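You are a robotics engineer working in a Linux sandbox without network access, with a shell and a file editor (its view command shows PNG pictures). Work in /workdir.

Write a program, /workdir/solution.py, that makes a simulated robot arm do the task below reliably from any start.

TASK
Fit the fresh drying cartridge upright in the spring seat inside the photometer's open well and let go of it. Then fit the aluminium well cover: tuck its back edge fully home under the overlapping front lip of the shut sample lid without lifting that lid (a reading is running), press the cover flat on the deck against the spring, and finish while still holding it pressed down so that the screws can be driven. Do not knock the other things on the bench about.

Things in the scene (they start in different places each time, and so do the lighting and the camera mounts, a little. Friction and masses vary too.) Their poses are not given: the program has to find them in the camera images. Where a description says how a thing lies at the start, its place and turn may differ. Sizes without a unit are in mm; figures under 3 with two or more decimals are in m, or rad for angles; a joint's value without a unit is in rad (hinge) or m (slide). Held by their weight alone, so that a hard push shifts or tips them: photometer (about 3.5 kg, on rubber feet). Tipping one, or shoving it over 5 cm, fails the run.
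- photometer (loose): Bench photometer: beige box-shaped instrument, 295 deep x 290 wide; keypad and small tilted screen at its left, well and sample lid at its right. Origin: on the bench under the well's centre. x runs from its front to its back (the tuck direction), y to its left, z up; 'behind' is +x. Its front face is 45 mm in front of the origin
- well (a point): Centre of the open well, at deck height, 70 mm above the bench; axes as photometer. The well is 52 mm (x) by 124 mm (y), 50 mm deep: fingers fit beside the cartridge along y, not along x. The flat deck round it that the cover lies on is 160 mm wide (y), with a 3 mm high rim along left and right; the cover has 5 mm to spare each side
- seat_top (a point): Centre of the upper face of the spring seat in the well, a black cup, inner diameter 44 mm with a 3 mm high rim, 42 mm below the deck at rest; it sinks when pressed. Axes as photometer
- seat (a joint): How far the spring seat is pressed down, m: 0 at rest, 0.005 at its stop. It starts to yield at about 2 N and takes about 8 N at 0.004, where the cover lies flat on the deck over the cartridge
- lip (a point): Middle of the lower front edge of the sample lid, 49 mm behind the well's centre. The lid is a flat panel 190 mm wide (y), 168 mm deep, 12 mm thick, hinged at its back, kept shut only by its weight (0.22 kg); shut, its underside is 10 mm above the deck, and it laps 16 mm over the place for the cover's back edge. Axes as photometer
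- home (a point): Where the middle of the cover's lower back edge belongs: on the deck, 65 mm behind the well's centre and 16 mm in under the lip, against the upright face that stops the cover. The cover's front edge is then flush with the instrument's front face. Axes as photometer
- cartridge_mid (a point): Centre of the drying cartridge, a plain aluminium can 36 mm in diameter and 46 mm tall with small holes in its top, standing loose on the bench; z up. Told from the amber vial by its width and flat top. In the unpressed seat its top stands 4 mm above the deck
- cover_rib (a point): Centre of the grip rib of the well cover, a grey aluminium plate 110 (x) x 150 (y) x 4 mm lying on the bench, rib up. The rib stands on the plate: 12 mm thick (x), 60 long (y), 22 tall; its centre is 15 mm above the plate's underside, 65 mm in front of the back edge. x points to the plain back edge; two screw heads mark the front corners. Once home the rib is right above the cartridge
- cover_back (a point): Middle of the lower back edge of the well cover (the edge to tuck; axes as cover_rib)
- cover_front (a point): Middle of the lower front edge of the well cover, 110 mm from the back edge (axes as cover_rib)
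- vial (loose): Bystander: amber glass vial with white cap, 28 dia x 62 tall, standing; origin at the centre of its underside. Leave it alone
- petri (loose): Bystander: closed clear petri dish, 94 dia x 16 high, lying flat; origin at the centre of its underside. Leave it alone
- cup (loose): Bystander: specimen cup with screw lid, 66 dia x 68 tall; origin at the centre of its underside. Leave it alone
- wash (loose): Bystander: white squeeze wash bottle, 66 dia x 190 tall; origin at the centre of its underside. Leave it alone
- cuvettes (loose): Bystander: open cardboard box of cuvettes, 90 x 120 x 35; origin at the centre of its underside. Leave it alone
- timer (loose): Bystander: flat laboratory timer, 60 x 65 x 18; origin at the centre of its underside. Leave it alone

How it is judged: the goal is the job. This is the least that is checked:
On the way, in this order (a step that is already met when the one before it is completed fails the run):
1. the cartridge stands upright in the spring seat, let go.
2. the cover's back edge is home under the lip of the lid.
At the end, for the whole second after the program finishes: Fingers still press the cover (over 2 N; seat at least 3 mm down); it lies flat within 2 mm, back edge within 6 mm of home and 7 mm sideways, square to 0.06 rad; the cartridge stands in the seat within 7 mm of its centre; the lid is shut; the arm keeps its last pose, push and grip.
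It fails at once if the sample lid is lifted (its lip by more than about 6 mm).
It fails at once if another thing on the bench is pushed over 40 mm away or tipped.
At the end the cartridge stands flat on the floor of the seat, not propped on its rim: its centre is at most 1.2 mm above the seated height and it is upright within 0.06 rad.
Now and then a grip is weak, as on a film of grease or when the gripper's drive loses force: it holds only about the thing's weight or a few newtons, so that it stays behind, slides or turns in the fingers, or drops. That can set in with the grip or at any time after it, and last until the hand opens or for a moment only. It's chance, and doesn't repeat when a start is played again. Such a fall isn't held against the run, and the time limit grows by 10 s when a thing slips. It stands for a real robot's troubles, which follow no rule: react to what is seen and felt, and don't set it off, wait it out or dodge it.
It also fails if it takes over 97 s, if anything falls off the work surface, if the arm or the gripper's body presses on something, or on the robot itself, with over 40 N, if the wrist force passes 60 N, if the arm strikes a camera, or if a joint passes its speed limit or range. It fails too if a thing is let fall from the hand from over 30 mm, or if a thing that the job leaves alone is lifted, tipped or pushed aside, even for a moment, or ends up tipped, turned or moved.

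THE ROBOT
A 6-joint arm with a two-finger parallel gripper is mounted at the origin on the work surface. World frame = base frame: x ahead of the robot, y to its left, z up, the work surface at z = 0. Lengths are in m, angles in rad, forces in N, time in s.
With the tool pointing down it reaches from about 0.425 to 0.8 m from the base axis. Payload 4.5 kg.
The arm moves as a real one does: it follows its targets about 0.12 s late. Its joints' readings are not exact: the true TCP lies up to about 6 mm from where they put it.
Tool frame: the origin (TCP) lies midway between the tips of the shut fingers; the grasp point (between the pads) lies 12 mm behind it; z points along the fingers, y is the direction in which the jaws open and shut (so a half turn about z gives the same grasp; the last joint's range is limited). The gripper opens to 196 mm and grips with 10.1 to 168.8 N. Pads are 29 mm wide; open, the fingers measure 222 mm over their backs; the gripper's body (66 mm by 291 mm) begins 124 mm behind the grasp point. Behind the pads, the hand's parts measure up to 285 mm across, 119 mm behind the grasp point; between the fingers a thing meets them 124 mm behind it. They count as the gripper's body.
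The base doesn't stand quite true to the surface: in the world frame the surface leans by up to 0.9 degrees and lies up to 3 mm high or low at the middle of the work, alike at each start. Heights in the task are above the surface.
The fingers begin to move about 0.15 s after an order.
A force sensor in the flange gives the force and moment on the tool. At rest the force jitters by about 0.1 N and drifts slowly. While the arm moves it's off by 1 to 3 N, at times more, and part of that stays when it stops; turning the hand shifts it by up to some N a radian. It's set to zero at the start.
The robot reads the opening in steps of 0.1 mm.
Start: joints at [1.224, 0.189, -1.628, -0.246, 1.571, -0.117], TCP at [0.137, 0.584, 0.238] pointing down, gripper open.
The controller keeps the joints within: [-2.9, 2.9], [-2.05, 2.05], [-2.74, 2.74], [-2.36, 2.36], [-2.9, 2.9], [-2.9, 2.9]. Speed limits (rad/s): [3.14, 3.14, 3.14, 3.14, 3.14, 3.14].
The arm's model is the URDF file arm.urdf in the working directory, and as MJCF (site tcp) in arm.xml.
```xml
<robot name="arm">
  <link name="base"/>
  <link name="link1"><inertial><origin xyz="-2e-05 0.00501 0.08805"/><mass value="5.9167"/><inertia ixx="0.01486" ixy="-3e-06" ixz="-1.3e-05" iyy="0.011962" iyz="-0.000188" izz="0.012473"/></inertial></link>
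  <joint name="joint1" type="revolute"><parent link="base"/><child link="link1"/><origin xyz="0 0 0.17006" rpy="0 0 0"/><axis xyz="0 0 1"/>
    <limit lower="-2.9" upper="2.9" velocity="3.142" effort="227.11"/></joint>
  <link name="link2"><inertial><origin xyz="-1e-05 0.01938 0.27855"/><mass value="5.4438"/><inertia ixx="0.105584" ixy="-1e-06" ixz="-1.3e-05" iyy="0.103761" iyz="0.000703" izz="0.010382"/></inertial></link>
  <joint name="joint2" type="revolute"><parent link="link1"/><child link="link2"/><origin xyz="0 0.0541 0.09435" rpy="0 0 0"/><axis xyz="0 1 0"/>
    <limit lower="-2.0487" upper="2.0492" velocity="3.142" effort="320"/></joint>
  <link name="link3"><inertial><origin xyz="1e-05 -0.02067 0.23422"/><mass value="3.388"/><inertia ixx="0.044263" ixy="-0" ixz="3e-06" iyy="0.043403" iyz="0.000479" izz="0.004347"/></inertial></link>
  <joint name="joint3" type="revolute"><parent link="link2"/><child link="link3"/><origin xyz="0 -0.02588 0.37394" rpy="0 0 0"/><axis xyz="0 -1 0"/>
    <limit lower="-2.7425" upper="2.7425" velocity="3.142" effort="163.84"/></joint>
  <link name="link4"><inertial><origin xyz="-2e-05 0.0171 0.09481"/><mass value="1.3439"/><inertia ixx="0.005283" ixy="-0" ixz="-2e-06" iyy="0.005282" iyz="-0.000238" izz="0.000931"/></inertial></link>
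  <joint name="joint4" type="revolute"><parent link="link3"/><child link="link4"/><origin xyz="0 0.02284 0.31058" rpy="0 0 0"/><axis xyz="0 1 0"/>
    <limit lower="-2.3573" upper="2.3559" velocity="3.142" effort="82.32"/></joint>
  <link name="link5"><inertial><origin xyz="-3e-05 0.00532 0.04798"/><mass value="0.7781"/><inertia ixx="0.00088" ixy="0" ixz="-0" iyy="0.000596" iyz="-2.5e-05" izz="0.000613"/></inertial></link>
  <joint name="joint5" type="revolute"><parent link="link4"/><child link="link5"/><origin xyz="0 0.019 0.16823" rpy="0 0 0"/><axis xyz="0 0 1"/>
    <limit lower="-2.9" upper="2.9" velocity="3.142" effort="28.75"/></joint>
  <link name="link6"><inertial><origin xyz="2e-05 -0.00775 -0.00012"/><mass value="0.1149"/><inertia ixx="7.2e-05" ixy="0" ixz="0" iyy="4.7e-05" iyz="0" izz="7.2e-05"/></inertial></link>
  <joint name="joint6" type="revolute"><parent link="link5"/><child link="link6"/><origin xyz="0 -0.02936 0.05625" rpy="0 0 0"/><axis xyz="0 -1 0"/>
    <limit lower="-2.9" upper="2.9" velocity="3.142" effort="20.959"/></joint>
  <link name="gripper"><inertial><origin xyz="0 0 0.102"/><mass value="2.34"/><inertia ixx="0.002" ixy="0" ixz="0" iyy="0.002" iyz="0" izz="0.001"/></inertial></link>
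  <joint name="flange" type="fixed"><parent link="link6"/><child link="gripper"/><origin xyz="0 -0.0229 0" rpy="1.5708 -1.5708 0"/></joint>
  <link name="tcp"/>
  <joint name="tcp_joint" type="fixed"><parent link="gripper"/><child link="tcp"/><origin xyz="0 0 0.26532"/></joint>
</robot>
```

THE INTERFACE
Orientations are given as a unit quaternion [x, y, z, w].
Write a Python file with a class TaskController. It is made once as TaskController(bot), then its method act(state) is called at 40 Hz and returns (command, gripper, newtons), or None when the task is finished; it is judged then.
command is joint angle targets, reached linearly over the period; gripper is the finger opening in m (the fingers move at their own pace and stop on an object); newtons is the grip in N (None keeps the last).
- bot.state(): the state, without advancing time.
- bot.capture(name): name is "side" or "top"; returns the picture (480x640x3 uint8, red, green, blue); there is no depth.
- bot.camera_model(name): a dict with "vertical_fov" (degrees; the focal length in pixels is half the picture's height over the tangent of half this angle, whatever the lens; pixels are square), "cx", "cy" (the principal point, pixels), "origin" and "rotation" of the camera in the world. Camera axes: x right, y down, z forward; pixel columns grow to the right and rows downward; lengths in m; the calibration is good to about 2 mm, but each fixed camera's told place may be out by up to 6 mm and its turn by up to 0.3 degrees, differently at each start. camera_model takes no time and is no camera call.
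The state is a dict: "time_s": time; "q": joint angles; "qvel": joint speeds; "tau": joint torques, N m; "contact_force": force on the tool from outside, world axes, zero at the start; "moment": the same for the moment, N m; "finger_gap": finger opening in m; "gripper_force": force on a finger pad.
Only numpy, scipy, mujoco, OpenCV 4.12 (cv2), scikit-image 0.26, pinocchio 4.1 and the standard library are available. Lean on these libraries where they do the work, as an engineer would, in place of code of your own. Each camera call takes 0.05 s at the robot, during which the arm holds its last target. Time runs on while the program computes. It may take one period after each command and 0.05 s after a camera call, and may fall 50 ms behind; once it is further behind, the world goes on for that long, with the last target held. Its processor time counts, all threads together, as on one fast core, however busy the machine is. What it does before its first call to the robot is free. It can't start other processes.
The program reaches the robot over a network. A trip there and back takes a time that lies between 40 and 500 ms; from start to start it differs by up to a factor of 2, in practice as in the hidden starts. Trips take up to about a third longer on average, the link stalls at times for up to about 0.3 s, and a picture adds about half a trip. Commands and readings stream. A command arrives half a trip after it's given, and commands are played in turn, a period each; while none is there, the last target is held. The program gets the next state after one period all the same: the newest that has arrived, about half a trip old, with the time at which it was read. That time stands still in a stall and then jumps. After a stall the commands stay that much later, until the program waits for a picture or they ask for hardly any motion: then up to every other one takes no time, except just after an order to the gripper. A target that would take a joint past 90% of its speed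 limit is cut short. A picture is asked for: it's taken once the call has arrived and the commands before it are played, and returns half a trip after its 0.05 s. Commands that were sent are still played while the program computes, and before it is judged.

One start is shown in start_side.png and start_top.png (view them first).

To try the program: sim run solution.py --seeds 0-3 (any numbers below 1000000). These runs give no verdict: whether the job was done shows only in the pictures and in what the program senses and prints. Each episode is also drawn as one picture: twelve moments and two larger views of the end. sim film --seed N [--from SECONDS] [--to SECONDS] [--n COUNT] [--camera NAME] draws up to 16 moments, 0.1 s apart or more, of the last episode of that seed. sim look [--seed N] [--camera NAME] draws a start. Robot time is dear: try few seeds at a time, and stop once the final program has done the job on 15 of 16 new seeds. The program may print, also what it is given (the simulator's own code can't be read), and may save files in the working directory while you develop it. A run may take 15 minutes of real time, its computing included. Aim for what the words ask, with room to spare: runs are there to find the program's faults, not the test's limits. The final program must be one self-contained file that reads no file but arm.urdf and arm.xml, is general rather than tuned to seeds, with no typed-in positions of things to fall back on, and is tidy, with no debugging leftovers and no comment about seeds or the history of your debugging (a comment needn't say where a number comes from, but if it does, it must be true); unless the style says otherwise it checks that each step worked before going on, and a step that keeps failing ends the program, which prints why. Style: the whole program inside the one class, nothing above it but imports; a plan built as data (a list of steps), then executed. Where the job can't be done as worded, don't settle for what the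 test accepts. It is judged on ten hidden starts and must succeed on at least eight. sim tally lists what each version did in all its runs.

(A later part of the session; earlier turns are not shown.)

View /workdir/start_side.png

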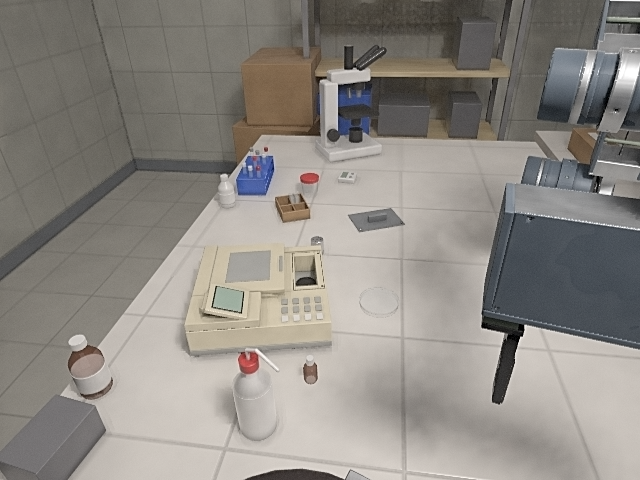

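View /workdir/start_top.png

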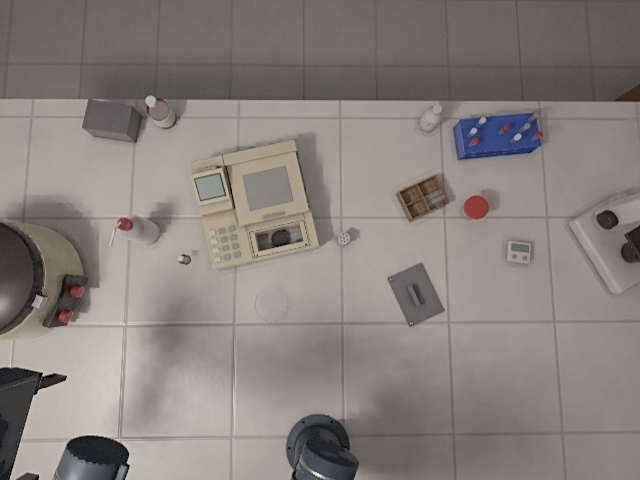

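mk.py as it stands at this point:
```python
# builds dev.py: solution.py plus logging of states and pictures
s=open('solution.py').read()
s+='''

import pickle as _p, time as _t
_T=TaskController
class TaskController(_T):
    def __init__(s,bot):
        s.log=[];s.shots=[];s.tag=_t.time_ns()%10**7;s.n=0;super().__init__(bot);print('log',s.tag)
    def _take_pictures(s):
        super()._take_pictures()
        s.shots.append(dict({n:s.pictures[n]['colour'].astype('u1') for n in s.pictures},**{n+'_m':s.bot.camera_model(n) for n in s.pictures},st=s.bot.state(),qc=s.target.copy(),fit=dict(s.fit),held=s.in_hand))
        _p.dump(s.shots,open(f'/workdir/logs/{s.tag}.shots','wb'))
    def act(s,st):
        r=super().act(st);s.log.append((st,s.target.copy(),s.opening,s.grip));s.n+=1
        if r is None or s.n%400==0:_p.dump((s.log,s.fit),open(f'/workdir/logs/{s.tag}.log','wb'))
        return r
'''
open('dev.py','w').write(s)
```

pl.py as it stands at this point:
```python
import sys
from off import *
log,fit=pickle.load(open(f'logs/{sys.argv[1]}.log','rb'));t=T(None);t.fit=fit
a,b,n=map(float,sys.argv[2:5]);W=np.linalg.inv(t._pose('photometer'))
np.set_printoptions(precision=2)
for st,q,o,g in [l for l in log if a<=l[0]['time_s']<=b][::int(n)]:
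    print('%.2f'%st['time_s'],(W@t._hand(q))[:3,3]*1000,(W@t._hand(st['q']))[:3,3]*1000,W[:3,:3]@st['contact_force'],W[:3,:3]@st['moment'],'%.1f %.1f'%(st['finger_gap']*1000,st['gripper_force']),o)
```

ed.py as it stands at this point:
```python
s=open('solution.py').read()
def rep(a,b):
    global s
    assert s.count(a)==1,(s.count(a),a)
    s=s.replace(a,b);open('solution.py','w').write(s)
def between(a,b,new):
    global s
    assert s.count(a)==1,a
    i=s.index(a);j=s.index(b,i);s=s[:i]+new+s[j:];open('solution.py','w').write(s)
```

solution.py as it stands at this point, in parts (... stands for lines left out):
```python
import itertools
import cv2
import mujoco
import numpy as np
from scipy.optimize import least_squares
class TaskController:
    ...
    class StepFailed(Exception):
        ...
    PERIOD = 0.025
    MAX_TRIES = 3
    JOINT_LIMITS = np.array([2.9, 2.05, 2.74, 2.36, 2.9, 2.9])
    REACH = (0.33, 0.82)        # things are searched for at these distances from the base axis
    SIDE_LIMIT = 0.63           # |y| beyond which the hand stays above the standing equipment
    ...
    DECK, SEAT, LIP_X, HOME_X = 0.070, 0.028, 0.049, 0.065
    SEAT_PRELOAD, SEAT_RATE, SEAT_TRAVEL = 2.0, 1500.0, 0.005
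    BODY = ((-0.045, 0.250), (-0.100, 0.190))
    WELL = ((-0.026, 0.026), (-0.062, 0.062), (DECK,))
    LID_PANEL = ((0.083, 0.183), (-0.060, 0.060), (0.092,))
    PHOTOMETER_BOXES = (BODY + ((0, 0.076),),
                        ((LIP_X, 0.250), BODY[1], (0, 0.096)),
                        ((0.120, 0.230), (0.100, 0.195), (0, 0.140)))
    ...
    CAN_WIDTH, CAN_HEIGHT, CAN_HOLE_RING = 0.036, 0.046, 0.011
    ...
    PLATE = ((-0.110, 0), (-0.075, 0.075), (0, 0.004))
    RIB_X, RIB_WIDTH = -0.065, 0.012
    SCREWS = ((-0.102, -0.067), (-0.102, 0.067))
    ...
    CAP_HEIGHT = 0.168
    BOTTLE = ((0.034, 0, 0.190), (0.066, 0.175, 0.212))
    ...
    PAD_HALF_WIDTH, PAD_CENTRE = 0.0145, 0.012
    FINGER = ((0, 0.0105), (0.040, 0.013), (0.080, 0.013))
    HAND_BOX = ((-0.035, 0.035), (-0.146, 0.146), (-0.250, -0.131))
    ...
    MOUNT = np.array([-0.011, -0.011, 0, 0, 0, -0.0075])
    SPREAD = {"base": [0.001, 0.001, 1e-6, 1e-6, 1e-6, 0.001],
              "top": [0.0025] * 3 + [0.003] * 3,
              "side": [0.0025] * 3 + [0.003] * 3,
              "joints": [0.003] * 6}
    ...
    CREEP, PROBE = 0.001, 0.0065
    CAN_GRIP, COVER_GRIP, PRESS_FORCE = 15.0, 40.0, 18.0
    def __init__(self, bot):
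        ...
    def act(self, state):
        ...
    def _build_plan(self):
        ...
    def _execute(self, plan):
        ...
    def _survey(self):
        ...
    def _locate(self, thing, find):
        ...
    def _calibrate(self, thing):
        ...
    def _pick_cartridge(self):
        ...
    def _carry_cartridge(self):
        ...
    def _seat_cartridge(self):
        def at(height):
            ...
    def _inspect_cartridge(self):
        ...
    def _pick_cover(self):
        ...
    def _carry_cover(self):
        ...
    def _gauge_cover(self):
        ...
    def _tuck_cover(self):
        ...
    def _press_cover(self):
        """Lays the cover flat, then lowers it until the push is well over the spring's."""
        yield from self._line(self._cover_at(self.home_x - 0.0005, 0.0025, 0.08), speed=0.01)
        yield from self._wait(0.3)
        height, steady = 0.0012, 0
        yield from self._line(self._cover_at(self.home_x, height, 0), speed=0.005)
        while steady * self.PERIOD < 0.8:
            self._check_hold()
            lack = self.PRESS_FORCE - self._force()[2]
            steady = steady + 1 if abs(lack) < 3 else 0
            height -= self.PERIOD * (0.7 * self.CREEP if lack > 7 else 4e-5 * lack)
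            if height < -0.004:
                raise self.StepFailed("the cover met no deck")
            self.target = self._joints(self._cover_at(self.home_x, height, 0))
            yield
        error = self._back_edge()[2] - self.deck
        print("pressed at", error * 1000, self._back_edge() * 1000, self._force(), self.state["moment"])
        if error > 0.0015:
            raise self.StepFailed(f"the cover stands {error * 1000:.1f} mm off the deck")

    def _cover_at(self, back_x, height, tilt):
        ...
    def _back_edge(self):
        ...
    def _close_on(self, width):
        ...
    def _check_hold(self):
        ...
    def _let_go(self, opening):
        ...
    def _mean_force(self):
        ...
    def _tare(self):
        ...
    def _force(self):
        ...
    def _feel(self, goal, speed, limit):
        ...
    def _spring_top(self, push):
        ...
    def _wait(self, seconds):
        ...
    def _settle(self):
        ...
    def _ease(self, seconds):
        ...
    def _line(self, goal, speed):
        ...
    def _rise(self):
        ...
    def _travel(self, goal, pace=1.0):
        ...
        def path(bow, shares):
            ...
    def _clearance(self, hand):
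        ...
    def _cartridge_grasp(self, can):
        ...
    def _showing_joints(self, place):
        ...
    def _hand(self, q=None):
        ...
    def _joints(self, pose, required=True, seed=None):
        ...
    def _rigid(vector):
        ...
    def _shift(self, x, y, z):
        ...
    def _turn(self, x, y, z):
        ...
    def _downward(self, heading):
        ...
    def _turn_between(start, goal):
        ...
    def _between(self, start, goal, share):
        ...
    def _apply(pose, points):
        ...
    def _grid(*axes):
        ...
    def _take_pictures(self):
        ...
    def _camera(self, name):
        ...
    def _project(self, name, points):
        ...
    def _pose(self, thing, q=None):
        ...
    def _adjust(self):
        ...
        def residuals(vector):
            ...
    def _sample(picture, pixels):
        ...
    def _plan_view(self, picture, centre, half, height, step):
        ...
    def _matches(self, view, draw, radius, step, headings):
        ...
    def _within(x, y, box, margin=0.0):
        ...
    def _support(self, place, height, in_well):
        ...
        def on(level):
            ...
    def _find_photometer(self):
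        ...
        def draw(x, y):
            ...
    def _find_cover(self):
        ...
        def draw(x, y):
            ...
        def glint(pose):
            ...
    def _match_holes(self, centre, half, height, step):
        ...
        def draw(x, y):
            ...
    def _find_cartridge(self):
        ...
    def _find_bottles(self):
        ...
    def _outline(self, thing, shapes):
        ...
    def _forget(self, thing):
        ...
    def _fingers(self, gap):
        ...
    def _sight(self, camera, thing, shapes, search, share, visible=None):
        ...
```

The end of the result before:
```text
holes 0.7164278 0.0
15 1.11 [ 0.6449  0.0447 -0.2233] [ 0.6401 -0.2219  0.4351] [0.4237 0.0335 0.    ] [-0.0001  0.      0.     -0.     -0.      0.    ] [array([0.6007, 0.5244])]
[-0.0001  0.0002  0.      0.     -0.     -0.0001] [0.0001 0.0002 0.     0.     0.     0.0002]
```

```bash
cd /workdir; python mk.py; sim run dev.py --seeds 100-105 | grep -v -e sight -e ': done' -e printed
```

```text
seed 100: ran (67.54 s, 1.43 s of it while the program computed)
  peaks (forces smoothed over 0.04 s; joint_speed as a share of its limit): {'wrist_N': 21.02, 'joint_speed': 0.7}
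    log 7034301
    holes 0.78927183 0.0
    grasp room 0.019573695334641053 [ 0.41656884  0.12516158 -0.9004471 ]
    seat error 1.3163511157298498 7.203749282103756
    inspect 0.77237654 [0.00000000e+00 2.77555756e-14]
    plate error 0.20495102688849673 [-1.43795125  0.79842793  6.95940792]
    gauge error -0.43759069616487734 5.235178592407411
    stop at [65.54854394  0.12641112 71.45677119] [-7.79499853  2.69105911  4.03480057]
    pressed at 0.7892595820983839 [65.85039828 -0.19909896 70.35166889] [-13.33116487   2.26645394  16.96487016] [ 0.57115635  4.16906334 -0.43438838]
    Finished: the cover is home and held down.
seed 101: ran (63.58 s, 1.23 s of it while the program computed)
  peaks (forces smoothed over 0.04 s; joint_speed as a share of its limit): {'wrist_N': 21.76, 'joint_speed': 0.7}
    log 1121512
    holes 0.77926373 0.0
    grasp room 0.13889502804203366 [ 1.22322324e-16  5.90313412e-18 -1.00000000e+00]
    seat error 0.04702834068302103 6.066046754735019
    inspect 0.7861391 [ 1.5 -0.5]
    plate error 1.3300831839652276 [-1.19521486  1.10003732  6.44404604]
    gauge error 0.5073513581586864 4.955522805389791
    stop at [ 6.44003271e+01 -6.42040631e-03  7.25193586e+01] [-7.65100498  0.94593855  4.05576344]
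    pressed at 0.7230539457741131 [64.73071756  0.07161453 71.2304053 ] [-13.52939583  -0.71432214  17.05026651] [-0.07687092  4.23512283 -0.21786136]
    Finished: the cover is home and held down.
seed 102: ran (62.04 s, 1.67 s of it while the program computed)
  peaks (forces smoothed over 0.04 s; joint_speed as a share of its limit): {'wrist_N': 22.1, 'joint_speed': 0.7}
    log 2609032
    holes 0.73503584 0.0
    grasp room 0.11952501889197623 [ 1.21875754e-16 -1.19957693e-17 -1.00000000e+00]
    seat error 0.5804219492286031 6.074699951514527
    inspect 0.74544287 [0.00000000e+00 2.77555756e-14]
    plate error 1.6362809480837057 [-1.57409499  1.06078485  6.54456825]
    gauge error 1.4860317928486326 4.231228517992465
    stop at [65.03238764  0.12993194 73.616716  ] [-6.67747708  2.07870757  3.93720604]
    pressed at 0.7617479435040736 [65.36583264  0.10561751 72.24777974] [-15.29900726   3.80179514  16.19084978] [ 0.73180401  4.19642375 -0.55849836]
    Finished: the cover is home and held down.
seed 103: ran (61.03 s, 1.74 s of it while the program computed)
  peaks (forces smoothed over 0.04 s; joint_speed as a share of its limit): {'wrist_N': 20.5, 'joint_speed': 0.7}
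    log 2177655
    holes 0.73565 0.0
    grasp room 0.11650455246750288 [ 1.22053347e-16 -1.00288757e-17 -1.00000000e+00]
    seat error -0.05518571429750235 7.29193106457561
    inspect 0.7579792 [ 0.5 -0.5]
    plate error 1.1341036080945859 [-0.88900184  0.93315029  6.08050989]
    gauge error -0.1466558419309233 5.435528362824149
    stop at [6.51826302e+01 5.73990816e-02 7.18993729e+01] [-6.68057168 -0.72721708  2.87216408]
    pressed at 0.726392566441289 [ 6.54878106e+01 -6.28666406e-02  7.05797367e+01] [-12.39676934  -1.76551591  17.35703781] [-0.42585053  3.87556828 -0.35179649]
    Finished: the cover is home and held down.
seed 104: ran (64.62 s, 1.21 s of it while the program computed)
  peaks (forces smoothed over 0.04 s; joint_speed as a share of its limit): {'wrist_N': 21.85, 'joint_speed': 0.7}
    log 4805197
    holes 0.7100435 0.0
    grasp room 0.076 [ 1.22090598e-16  9.56470768e-18 -1.00000000e+00]
    seat error 0.650391637595546 6.621049195611767
    inspect 0.66752905 [0. 1.]
    plate error 0.8805489205154252 [-1.36013745  1.28018098  6.42735019]
    gauge error 0.21142503095845921 4.93684973133141
    stop at [65.37696398  0.07309999 72.28603623] [-7.84425381  3.58042682  4.52704451]
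    pressed at 1.0678195257227685 [65.82049061 -0.08993827 71.27924456] [-14.64523648   0.80213597  16.55942665] [ 0.09564555  4.30351525 -0.6179103 ]
    Finished: the cover is home and held down.
seed 105: ran (62.34 s, 1.16 s of it while the program computed)
  peaks (forces smoothed over 0.04 s; joint_speed as a share of its limit): {'wrist_N': 20.98, 'joint_speed': 0.7}
    log 6914195
    holes 0.82790065 0.0
    grasp room 0.02332769914223709 [ 6.17233664e-17  1.05772510e-16 -1.00000000e+00]
    seat error 1.001963026926636 6.737861414999224
    inspect 0.72740495 [-0.5  1. ]
    plate error 0.6526116200943674 [-1.02002644  1.49141706  6.0945571 ]
    gauge error 0.11685772168300301 4.660391590987099
    stop at [ 6.52422425e+01 -1.51646195e-02  7.21933465e+01] [-7.60446867  1.80012227  3.88362473]
    pressed at 0.8084959776349238 [65.56623317  0.07265056 70.9253537 ] [-1.45675902e+01 -1.39859075e-02  1.64381737e+01] [-0.13206493  3.95982696 -0.36978333]
    Finished: the cover is home and held down.
seed 100 drawn, picture: /workdir/pics/film_26_100.png
seed 101 drawn, picture: /workdir/pics/film_26_101.png
seed 102 drawn, picture: /workdir/pics/film_26_102.png
seed 103 drawn, picture: /workdir/pics/film_26_103.png
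seed 104 drawn, picture: /workdir/pics/film_26_104.png
seed 105 drawn, picture: /workdir/pics/film_26_105.png
6 run
```

```bash
cd /workdir; python pl.py 2609032 40 63 10 | cut -c1-130
```

View /workdir/pics/film_26_100.png

```text
40.03 [-23.    -0.    90.26] [-23.02  -0.06  92.79] [-0.12 -0.13 -1.26] [-0.01 -0.02  0.01] 11.8 41.3 0.0
40.27 [-23.    -0.    88.62] [-22.97  -0.01  91.89] [-0.06 -0.15 -0.73] [-0.02 -0.03  0.  ] 11.8 41.3 0.0
40.53 [-23.    -0.    86.98] [-23.    -0.01  90.12] [-0.18  0.12 -0.92] [-0.02 -0.02  0.01] 11.8 41.3 0.0
40.79 [-23.  -0.  86.] [-23.    -0.02  88.43] [-0.15  0.01 -0.77] [ 0.   -0.02  0.  ] 11.8 41.3 0.0
41.04 [-23.  -0.  86.] [-23.    -0.04  86.8 ] [ 0.15  0.42 -1.51] [-0.02 -0.03 -0.  ] 11.8 41.3 0.0
41.29 [-23.    -0.    85.32] [-23.    -0.05  86.01] [ 0.04  0.44 -0.9 ] [-0.01 -0.03  0.  ] 11.8 41.3 0.0
41.52 [-23.    -0.    84.34] [-22.96  -0.05  85.8 ] [-0.11 -0.18 -0.9 ] [ 0.   -0.03 -0.01] 11.8 41.3 0.0
41.80 [-23.    -0.    83.37] [-23.     0.    84.77] [ 0.12  0.02 -0.81] [-0.01 -0.04 -0.  ] 11.8 41.3 0.0
42.05 [-23.    -0.    82.39] [-23.   -0.   83.8] [-0.23  0.01 -0.64] [-0.01 -0.02 -0.  ] 11.8 41.3 0.0
42.29 [-23.    -0.    81.41] [-23.    -0.01  82.86] [ 0.11  0.08 -0.62] [-0.   -0.02 -0.01] 11.8 41.3 0.0
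42.51 [-23.    -0.    80.44] [-23.    -0.02  82.02] [ 0.36 -0.37 -1.01] [-0.01 -0.02 -0.  ] 11.8 41.3 0.0
42.80 [-23.    -0.    79.46] [-23.    -0.03  80.88] [-0.2   0.07 -1.02] [-0.02 -0.03  0.  ] 11.8 41.3 0.0
43.04 [-23.    -0.    78.49] [-23.    -0.04  79.94] [ 0.05 -0.22 -0.97] [-0.01 -0.03 -0.01] 11.8 41.4 0.0
43.30 [-23.   -0.   77.8] [-22.77  -0.05  79.22] [-0.49  0.12  1.5 ] [0.01 0.04 0.  ] 11.8 41.7 0.0
43.54 [-23.   -0.   77.8] [-22.77  -0.06  78.29] [-1.05 -0.13  2.44] [0.05 0.08 0.  ] 11.8 41.9 0.0
43.80 [-23.   -0.   77.8] [-22.8   -0.04  78.02] [-0.09 -0.08  3.1 ] [-0.1  -0.04 -0.  ] 11.8 42.0 0.0
44.04 [-22.85  -0.    78.92] [-22.83  -0.04  77.97] [ 0.26 -0.3   2.84] [-0.1  -0.21 -0.01] 11.8 42.0 0.0
44.29 [-22.03  -0.    85.02] [-23.09  -0.03  77.88] [0.55 0.3  3.43] [-0.02 -0.43 -0.01] 11.8 42.1 0.0
44.54 [-21.67   0.    87.65] [-22.81   0.24  81.21] [0.44 0.27 0.19] [-0.19 -0.35 -0.01] 11.8 42.0 0.0
44.76 [-21.67   0.    87.65] [-22.69   0.52  85.42] [ 0.24  0.02 -1.59] [-0.03 -0.49 -0.01] 11.8 41.3 0.0
45.04 [-21.67   0.    87.65] [-22.2    0.22  87.06] [ 0.04 -0.11 -1.43] [-0.02 -0.48 -0.  ] 11.8 41.3 0.0
45.27 [-21.67   0.    87.65] [-21.88   0.09  87.4 ] [-0.22  0.03 -1.75] [-0.03 -0.48  0.  ] 11.8 41.3 0.0
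45.55 [-20.69   0.    87.42] [-21.74   0.04  87.53] [-0.39 -0.13 -1.59] [-0.02 -0.48  0.01] 11.8 41.3 0.0
45.79 [-18.23   0.    86.85] [-21.66   0.03  87.57] [-1.26  0.14 -2.61] [ 0.   -0.43 -0.02] 11.8 41.3 0.0
46.05 [-15.76   0.    86.27] [-18.97  -0.01  87.4 ] [-0.56  0.22 -1.95] [-0.01 -0.45 -0.02] 11.8 41.3 0.0
46.28 [-13.3  -0.   85.7] [-16.84  -0.05  86.61] [-0.68  0.17 -1.43] [-0.02 -0.42 -0.02] 11.8 41.3 0.0
46.52 [-10.84  -0.    85.12] [-14.67  -0.08  86.04] [-0.53  0.13 -1.52] [-0.01 -0.4  -0.  ] 11.8 41.3 0.0
46.79 [-8.38 -0.   84.55] [-12.04  -0.13  85.4 ] [-0.54 -0.29 -1.35] [-0.02 -0.38  0.01] 11.8 41.3 0.0
47.01 [-5.92 -0.   83.97] [-10.06  -0.06  84.94] [-0.32 -0.17 -0.78] [-0.   -0.35  0.01] 11.8 41.3 0.0
47.27 [-3.46 -0.   83.4 ] [-7.53  0.01 84.34] [-0.4   0.09 -1.46] [-0.01 -0.33 -0.  ] 11.8 41.3 0.0
47.52 [-2.47 -0.   83.17] [-5.07  0.03 83.77] [-0.1   0.16 -1.19] [-0.01 -0.31  0.01] 11.8 41.3 0.0
47.80 [-2.47 -0.   83.17] [-2.66  0.04 83.19] [-0.33 -0.43 -1.21] [-0.02 -0.28  0.  ] 11.8 41.3 0.0
48.03 [-2.43 -0.   83.17] [-2.48  0.04 83.18] [-0.26  0.16 -1.43] [-0.03 -0.27  0.01] 11.8 41.3 0.0
48.29 [-2.06 -0.   83.17] [-2.47  0.04 83.18] [-0.11 -0.3  -1.24] [-0.02 -0.26 -0.01] 11.8 41.3 0.0
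48.52 [-1.68 -0.   83.17] [-2.56  0.04 82.86] [-0.17  0.05 -1.06] [-0.01 -0.28  0.  ] 11.8 41.3 0.0
48.79 [-1.31 -0.   83.17] [-1.84  0.03 83.1 ] [-0.43 -0.44 -1.32] [-0.02 -0.28  0.01] 11.8 41.3 0.0
49.03 [-0.93 -0.   83.17] [-1.47  0.03 83.16] [-0.18  0.15 -1.34] [-0.01 -0.26  0.  ] 11.8 41.3 0.0
49.29 [-0.56 -0.   83.17] [-1.09  0.02 83.17] [-0.09  0.14 -1.35] [-0.   -0.26  0.  ] 11.8 41.3 0.0
49.54 [-0.18 -0.   83.17] [-0.72  0.02 83.17] [ 0.05  0.24 -1.46] [-0.02 -0.28  0.  ] 11.8 41.3 0.0
49.75 [ 0.19 -0.   83.17] [-0.4   0.01 83.17] [-0.18  0.   -1.42] [-0.02 -0.27 -0.01] 11.8 41.3 0.0
50.03 [ 0.57 -0.   83.17] [ 0.02  0.01 83.16] [-0.62  0.22 -1.51] [-0.01 -0.25 -0.  ] 11.8 41.4 0.0
50.27 [ 0.95 -0.   83.17] [ 0.24  0.05 83.09] [-2.13  0.69 -0.56] [ 0.01  0.25 -0.11] 11.8 42.1 0.0
50.54 [ 1.1  -0.   83.17] [ 0.46  0.12 83.01] [-6.47  1.24  2.16] [ 0.17  1.31 -0.32] 11.8 43.4 0.0
50.79 [ 1.1  -0.   83.17] [ 0.59  0.19 82.96] [-8.58  1.94  4.02] [ 0.21  1.96 -0.43] 11.8 44.2 0.0
51.04 [ 1.1  -0.   83.17] [ 0.57  0.18 82.88] [-7.13  0.88  2.49] [ 0.1   1.62 -0.38] 11.8 43.2 0.0
51.30 [ 0.1   0.   83.17] [ 0.57  0.18 82.88] [-7.2   1.09  2.47] [ 0.11  1.61 -0.38] 11.8 43.2 0.0
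51.54 [ 0.06  0.   83.17] [ 0.56  0.17 82.86] [-6.64  0.87  2.94] [ 0.05  1.48 -0.36] 11.8 43.2 0.0
51.77 [ 0.06  0.   83.08] [ 0.17  0.16 82.56] [-0.41 -0.31 -1.47] [-0.09 -0.16 -0.02] 11.8 40.8 0.0
52.04 [ 0.06 -0.   82.04] [ 0.1   0.17 83.01] [-0.5  -0.4  -1.84] [-0.   -0.19 -0.02] 11.8 40.6 0.0
52.30 [ 0.05 -0.   79.93] [ 0.07  0.14 82.58] [-0.91  0.83 -1.11] [ 0.05 -0.12 -0.03] 11.8 40.6 0.0
52.54 [ 0.04 -0.   77.81] [ 0.05  0.12 80.95] [-2.34 -0.18 -0.12] [-0.02  0.17 -0.09] 11.8 41.2 0.0
52.79 [ 0.03 -0.   76.77] [ 0.11  0.1  78.95] [-5.58  2.07  4.46] [ 0.46  1.35 -0.26] 11.8 42.5 0.0
53.00 [ 0.03 -0.   76.62] [ 0.13  0.15 77.73] [-8.2   2.62  8.  ] [ 0.43  1.98 -0.35] 11.8 43.3 0.0
53.26 [ 0.03 -0.   76.44] [ 0.11  0.11 77.17] [-8.03  2.57  8.13] [ 0.42  2.18 -0.34] 11.8 43.1 0.0
53.52 [ 0.03 -0.   76.27] [ 0.13  0.12 77.12] [-8.98  2.59  9.03] [ 0.44  2.35 -0.33] 11.8 43.3 0.0
53.79 [ 0.03 -0.   76.09] [ 0.14  0.12 77.1 ] [-9.29  2.62  9.13] [ 0.48  2.46 -0.37] 11.8 43.4 0.0
54.04 [ 0.03 -0.   75.92] [ 0.15  0.13 77.08] [-9.72  2.72  8.99] [ 0.42  2.54 -0.37] 11.8 43.5 0.0
54.29 [ 0.03 -0.   75.74] [ 0.16  0.13 77.07] [-9.84  2.7   9.43] [ 0.48  2.65 -0.38] 11.8 43.6 0.0
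54.53 [ 0.03 -0.   75.57] [ 0.17  0.13 77.06] [-10.13   2.66   9.25] [ 0.44  2.74 -0.4 ] 11.8 43.6 0.0
54.78 [ 0.03 -0.   75.39] [ 0.18  0.14 77.04] [-10.85   2.91   9.56] [ 0.48  2.83 -0.42] 11.8 43.7 0.0
55.05 [ 0.03 -0.   75.24] [ 0.2   0.15 77.03] [-11.09   2.46   9.51] [ 0.46  2.93 -0.43] 11.8 43.8 0.0
55.29 [ 0.03 -0.   75.1 ] [ 0.21  0.14 77.01] [-11.02   2.71   9.75] [ 0.5   3.02 -0.44] 11.8 43.9 0.0
55.52 [ 0.03 -0.   74.97] [ 0.23  0.14 76.84] [-11.37   2.63   9.9 ] [ 0.39  3.02 -0.48] 11.8 43.9 0.0
55.77 [ 0.03 -0.   74.9 ] [ 0.25  0.13 76.77] [-10.68   1.28   9.33] [ 0.31  2.93 -0.47] 11.8 43.3 0.0
56.05 [ 0.03 -0.   74.8 ] [ 0.24  0.13 76.65] [-11.5    2.11  10.3 ] [ 0.39  3.07 -0.5 ] 11.8 43.8 0.0
56.27 [ 0.03 -0.   74.74] [ 0.26  0.13 76.61] [-12.03   2.58  11.15] [ 0.43  3.24 -0.51] 11.8 44.2 0.0
56.50 [ 0.03 -0.   74.67] [ 0.26  0.11 76.51] [-11.25   2.24  10.13] [ 0.37  3.05 -0.52] 11.8 43.7 0.0
56.80 [ 0.03 -0.   74.61] [ 0.27  0.11 76.47] [-11.89   2.06  10.68] [ 0.36  3.15 -0.53] 11.8 43.9 0.0
57.01 [ 0.03 -0.   74.55] [ 0.27  0.11 76.47] [-12.     2.59  10.86] [ 0.36  3.18 -0.53] 11.8 44.0 0.0
57.30 [ 0.03 -0.   74.5 ] [ 0.3   0.12 76.41] [-13.12   3.04  11.77] [ 0.46  3.41 -0.54] 11.8 44.4 0.0
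57.55 [ 0.03 -0.   74.44] [ 0.29  0.1  76.3 ] [-11.77   2.76  10.61] [ 0.35  3.15 -0.56] 11.8 43.9 0.0
57.79 [ 0.03 -0.   74.38] [ 0.3   0.1  76.27] [-12.17   2.42  11.25] [ 0.35  3.24 -0.56] 11.8 44.1 0.0
58.00 [ 0.03 -0.   74.33] [ 0.3   0.11 76.25] [-12.64   2.55  11.87] [ 0.37  3.35 -0.56] 11.8 44.3 0.0
58.28 [ 0.03 -0.   74.28] [ 0.31  0.1  76.22] [-13.09   2.18  12.62] [ 0.37  3.46 -0.58] 11.8 44.5 0.0
58.54 [ 0.03 -0.   74.23] [ 0.31  0.1  76.11] [-11.98   1.89  11.27] [ 0.33  3.23 -0.56] 11.8 43.9 0.0
58.80 [ 0.03 -0.   74.18] [ 0.31  0.1  76.09] [-12.48   2.18  11.79] [ 0.32  3.32 -0.57] 11.8 44.1 0.0
59.03 [ 0.03 -0.   74.13] [ 0.32  0.1  76.08] [-13.13   1.94  12.33] [ 0.33  3.5  -0.57] 11.8 44.1 0.0
59.28 [ 0.03 -0.   74.09] [ 0.33  0.09 76.07] [-13.59   2.27  13.24] [ 0.33  3.68 -0.56] 11.8 44.2 0.0
59.54 [ 0.03 -0.   74.05] [ 0.33  0.09 76.06] [-14.43   2.23  13.64] [ 0.31  3.83 -0.56] 11.8 44.3 0.0
59.78 [ 0.03 -0.   74.02] [ 0.33  0.09 76.06] [-14.78   2.23  14.06] [ 0.32  3.97 -0.55] 11.8 44.3 0.0
60.03 [ 0.03 -0.   74.  ] [ 0.34  0.1  76.05] [-15.3    2.32  14.55] [ 0.31  4.04 -0.57] 11.8 44.4 0.0
60.28 [ 0.03 -0.   73.98] [ 0.35  0.09 76.05] [-15.56   2.22  15.35] [ 0.33  4.16 -0.57] 11.8 44.4 0.0
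```

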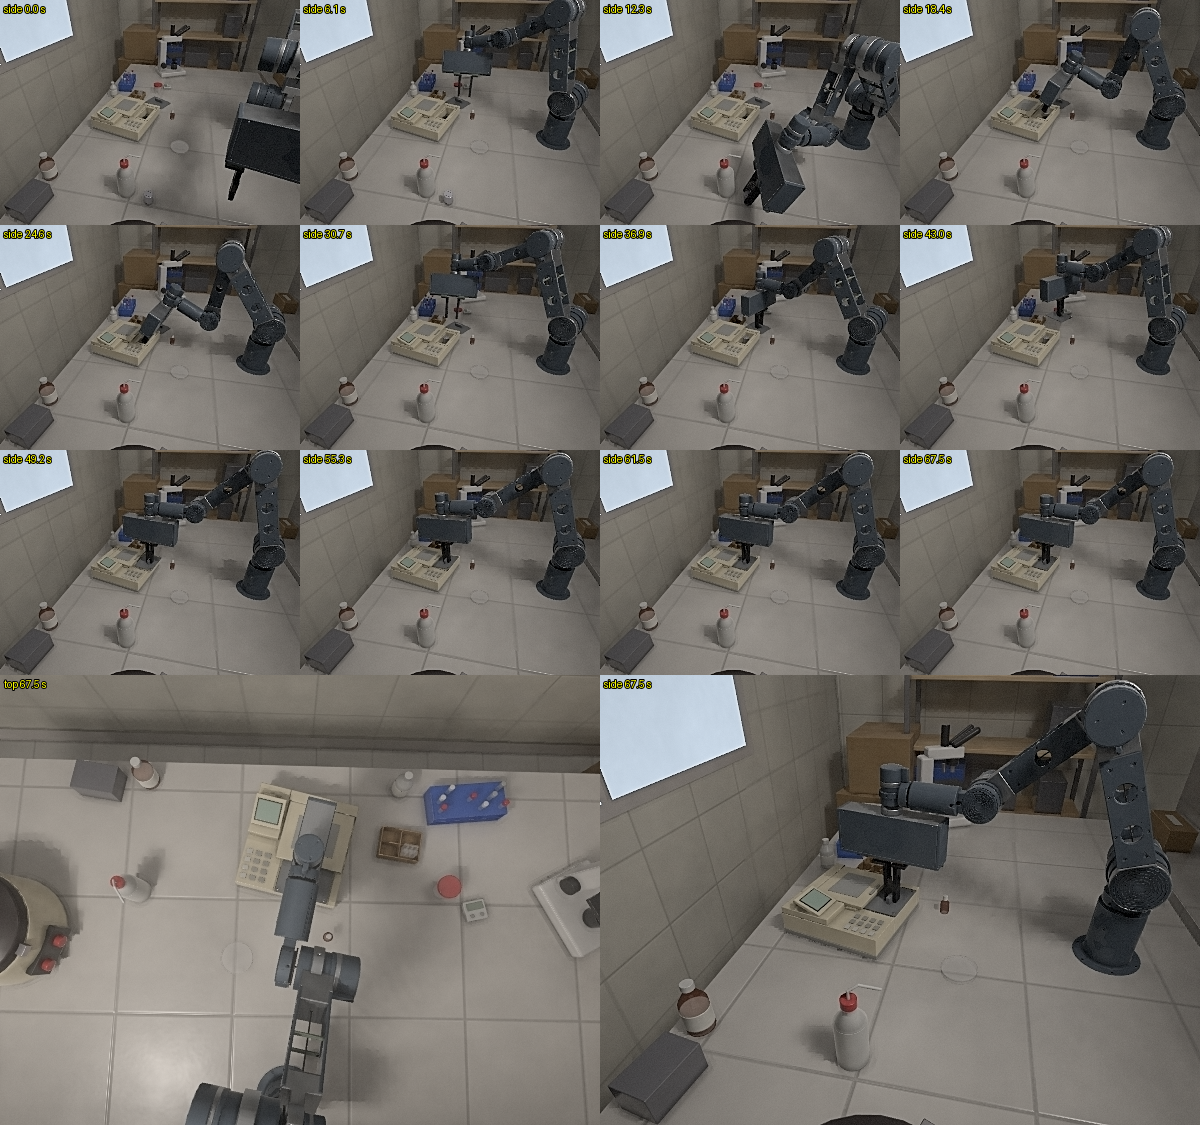

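```bash
cd /workdir; python - <<'E'
from ed import *
between('        """Lays the cover flat, then','        error = self._back_edge()[2]','''        """Lays the cover flat, then lowers it until the push is well over the spring's.

        The back edge is kept from bearing on the stop, where friction would hold it off the deck.
        """
        back_x, height, steady = self.home_x - 0.0009, 0.0012, 0
        yield from self._line(self._cover_at(back_x, 0.0025, 0.08), speed=0.01)
        yield from self._wait(0.2)
        yield from self._line(self._cover_at(back_x, height, 0), speed=0.005)
        while steady * self.PERIOD < 0.7:
            self._check_hold()
            force = self._force() @ self._pose("photometer")[:3, :3]
            lack, rubbing = self.PRESS_FORCE - force[2], max(0, -force[0] - 2.0)
            steady = steady + 1 if abs(lack) < 3 and rubbing < 2 else 0
            height -= self.PERIOD * (0.7 * self.CREEP if lack > 7 else 4e-5 * lack)
            back_x -= self.PERIOD * 6e-5 * rubbing
            if height < -0.004 or back_x < self.home_x - 0.004:
                raise self.StepFailed("the cover did not come to rest on the deck")
            self.target = self._joints(self._cover_at(back_x, height, 0))
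            yield
''')
E
python mk.py; sim run dev.py --seeds 106-111 | grep -v -e sight -e ': done' -e printed -e drawn
```

```text
seed 106: ran (63.37 s, 1.32 s of it while the program computed)
  peaks (forces smoothed over 0.04 s; joint_speed as a share of its limit): {'wrist_N': 25.73, 'joint_speed': 0.71}
    log 4056090
    holes 0.7974915 0.0
    grasp room 0.139554502534737 [ 1.22432942e-16 -2.78791461e-18 -1.00000000e+00]
    seat error -3.7634495729169934 2.3389864412319863
    inspect 0.7202586 [1.50000000e+00 2.77555756e-14]
    plate error 0.6680895234337757 [-1.85578455  1.16688072  6.63401664]
    gauge error 0.08502659666217993 4.878737689344642
    stop at [6.51392088e+01 3.08371347e-02 7.22712753e+01] [-8.4865057  1.4643301  5.2841765]
    pressed at 0.7933720216362211 [ 6.45241365e+01 -3.75332055e-02  7.08783986e+01] [-2.2469898  -0.16879241 17.16514032] [-0.20707717  0.94649052 -0.05413839]
    Finished: the cover is home and held down.
seed 107: ran (90.27 s, 1.77 s of it while the program computed)
  peaks (forces smoothed over 0.04 s; joint_speed as a share of its limit): {'wrist_N': 23.07, 'joint_speed': 0.68}
    log 8157709
    holes 0.67409605 0.0
    grasp room 0.076 [ 1.21590128e-16  1.46095414e-17 -1.00000000e+00]
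     11.1 s  pick cartridge: it slipped out of the fingers
    holes 0.803849 0.0
    grasp room 0.076 [ 1.21228272e-16 -1.73581073e-17 -1.00000000e+00]
    seat error -3.9128014277965137 0.0
     32.9 s  seat cartridge: the seat was met -3.9 mm from where it should be
    holes 0.7022523 0.028
    grasp room 0.011435703924680494 [ 1.46095414e-17 -1.21590128e-16 -1.00000000e+00]
    seat error 0.281918051207114 6.6334317363076725
    inspect 0.62464404 [-1.   1.5]
    plate error 0.788542521725992 [-1.20698709  0.89497777  5.75150259]
    gauge error 0.2406111750186818 4.856899550330992
    stop at [65.38126832  0.08237127 72.39018832] [-7.12477194  0.57390768  4.05999329]
    pressed at 0.5538454225063605 [64.8034513  -0.11456937 70.7944566 ] [-1.9118843   1.60853168 17.14363978] [0.18164848 1.09580067 0.00444355]
    Finished: the cover is home and held down.
seed 108: ran (64.86 s, 1.42 s of it while the program computed)
  peaks (forces smoothed over 0.04 s; joint_speed as a share of its limit): {'wrist_N': 24.21, 'joint_speed': 0.71}
    log 2665825
    holes 0.7523998 0.0
    grasp room 0.047110341882609374 [ 1.22094325e-16 -9.51701996e-18 -1.00000000e+00]
    seat error 0.6413404575199775 7.197624071630009
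    inspect 0.68456227 [ 0.  -0.5]
    plate error 1.7793972548516193 [-1.53448853  0.86906015  6.34263329]
    gauge error 1.1656670492143224 5.04926405390236
    stop at [65.3857475   0.13199045 73.26817355] [-7.98801498  3.06190831  4.95890188]
    pressed at 0.5849192959085647 [ 6.48290053e+01 -1.67837269e-02  7.17505863e+01] [-1.19630509  1.33888899 16.54370039] [ 1.20112325e-01  4.39650599e-01 -2.46032804e-04]
    Finished: the cover is home and held down.
seed 109: ran (66.04 s, 1.27 s of it while the program computed)
  peaks (forces smoothed over 0.04 s; joint_speed as a share of its limit): {'wrist_N': 22.08, 'joint_speed': 0.71}
    log 4589905
    holes 0.75920826 0.0
    grasp room 0.03905755085419446 [ 1.22040458e-16 -1.01845198e-17 -1.00000000e+00]
    seat error 0.7818829551490547 7.300855086620629
    inspect 0.7695079 [5.00000000e-01 2.77555756e-14]
    plate error 1.3759187872327567 [-0.77524021  0.63854565  6.99803302]
    gauge error 0.10549752304617188 5.449994836914601
    stop at [64.66849956  0.0847652  72.14367277] [-7.45192328  1.83025053  3.51175173]
    pressed at 0.8643929495374819 [64.24687017  0.15820607 70.96989047] [-1.18200742 -2.43657657 18.22127248] [-0.57911051  0.7195217   0.09443936]
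    Finished: the cover is home and held down.
seed 110: ran (66.38 s, 1.32 s of it while the program computed)
  peaks (forces smoothed over 0.04 s; joint_speed as a share of its limit): {'wrist_N': 23.64, 'joint_speed': 0.7}
    log 5750972
    holes 0.7536233 0.0
    grasp room 0.03876608331151299 [ 1.22464090e-16  3.79980651e-19 -1.00000000e+00]
    seat error 0.4505723709726933 6.939190670380927
    inspect 0.7288416 [-1.5  0.5]
    plate error 0.3596144524878513 [-0.76261896  1.53741397  7.26305773]
    gauge error -0.36446319332647525 4.780902405779939
    stop at [6.53156814e+01 4.98083385e-02 7.16424035e+01] [-7.08292812  1.0246655   3.47614269]
    pressed at 0.8754088039328589 [6.48108862e+01 2.36663327e-03 7.05109456e+01] [-1.10016214 -1.95161118 17.69468866] [-1.01120913  0.56975593 -0.27462712]
    Finished: the cover is home and held down.
seed 111: ran (64.34 s, 1.38 s of it while the program computed)
  peaks (forces smoothed over 0.04 s; joint_speed as a share of its limit): {'wrist_N': 21.5, 'joint_speed': 0.7}
    log 3587619
    holes 0.6940483 0.0
    grasp room 0.055999999999999994 [ 1.22087855e-16  9.59965870e-18 -1.00000000e+00]
    seat error -0.21350007874144927 6.354462586312818
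    inspect 0.7423992 [ 0.5 -0.5]
    plate error 1.6001378308624705 [-0.79306945  1.34193196  6.38904663]
    gauge error 0.41080606543285325 5.18844662569766
    stop at [6.50592731e+01 5.99872650e-02 7.23956869e+01] [-6.85859731  0.64391961  2.18132552]
    pressed at 0.7736237781136301 [64.84222319 -0.13045817 71.18442984] [-0.89442087  0.99589776 16.20648641] [ 0.17908227  0.25882969 -0.0245257 ]
    Finished: the cover is home and held down.
6 run
```

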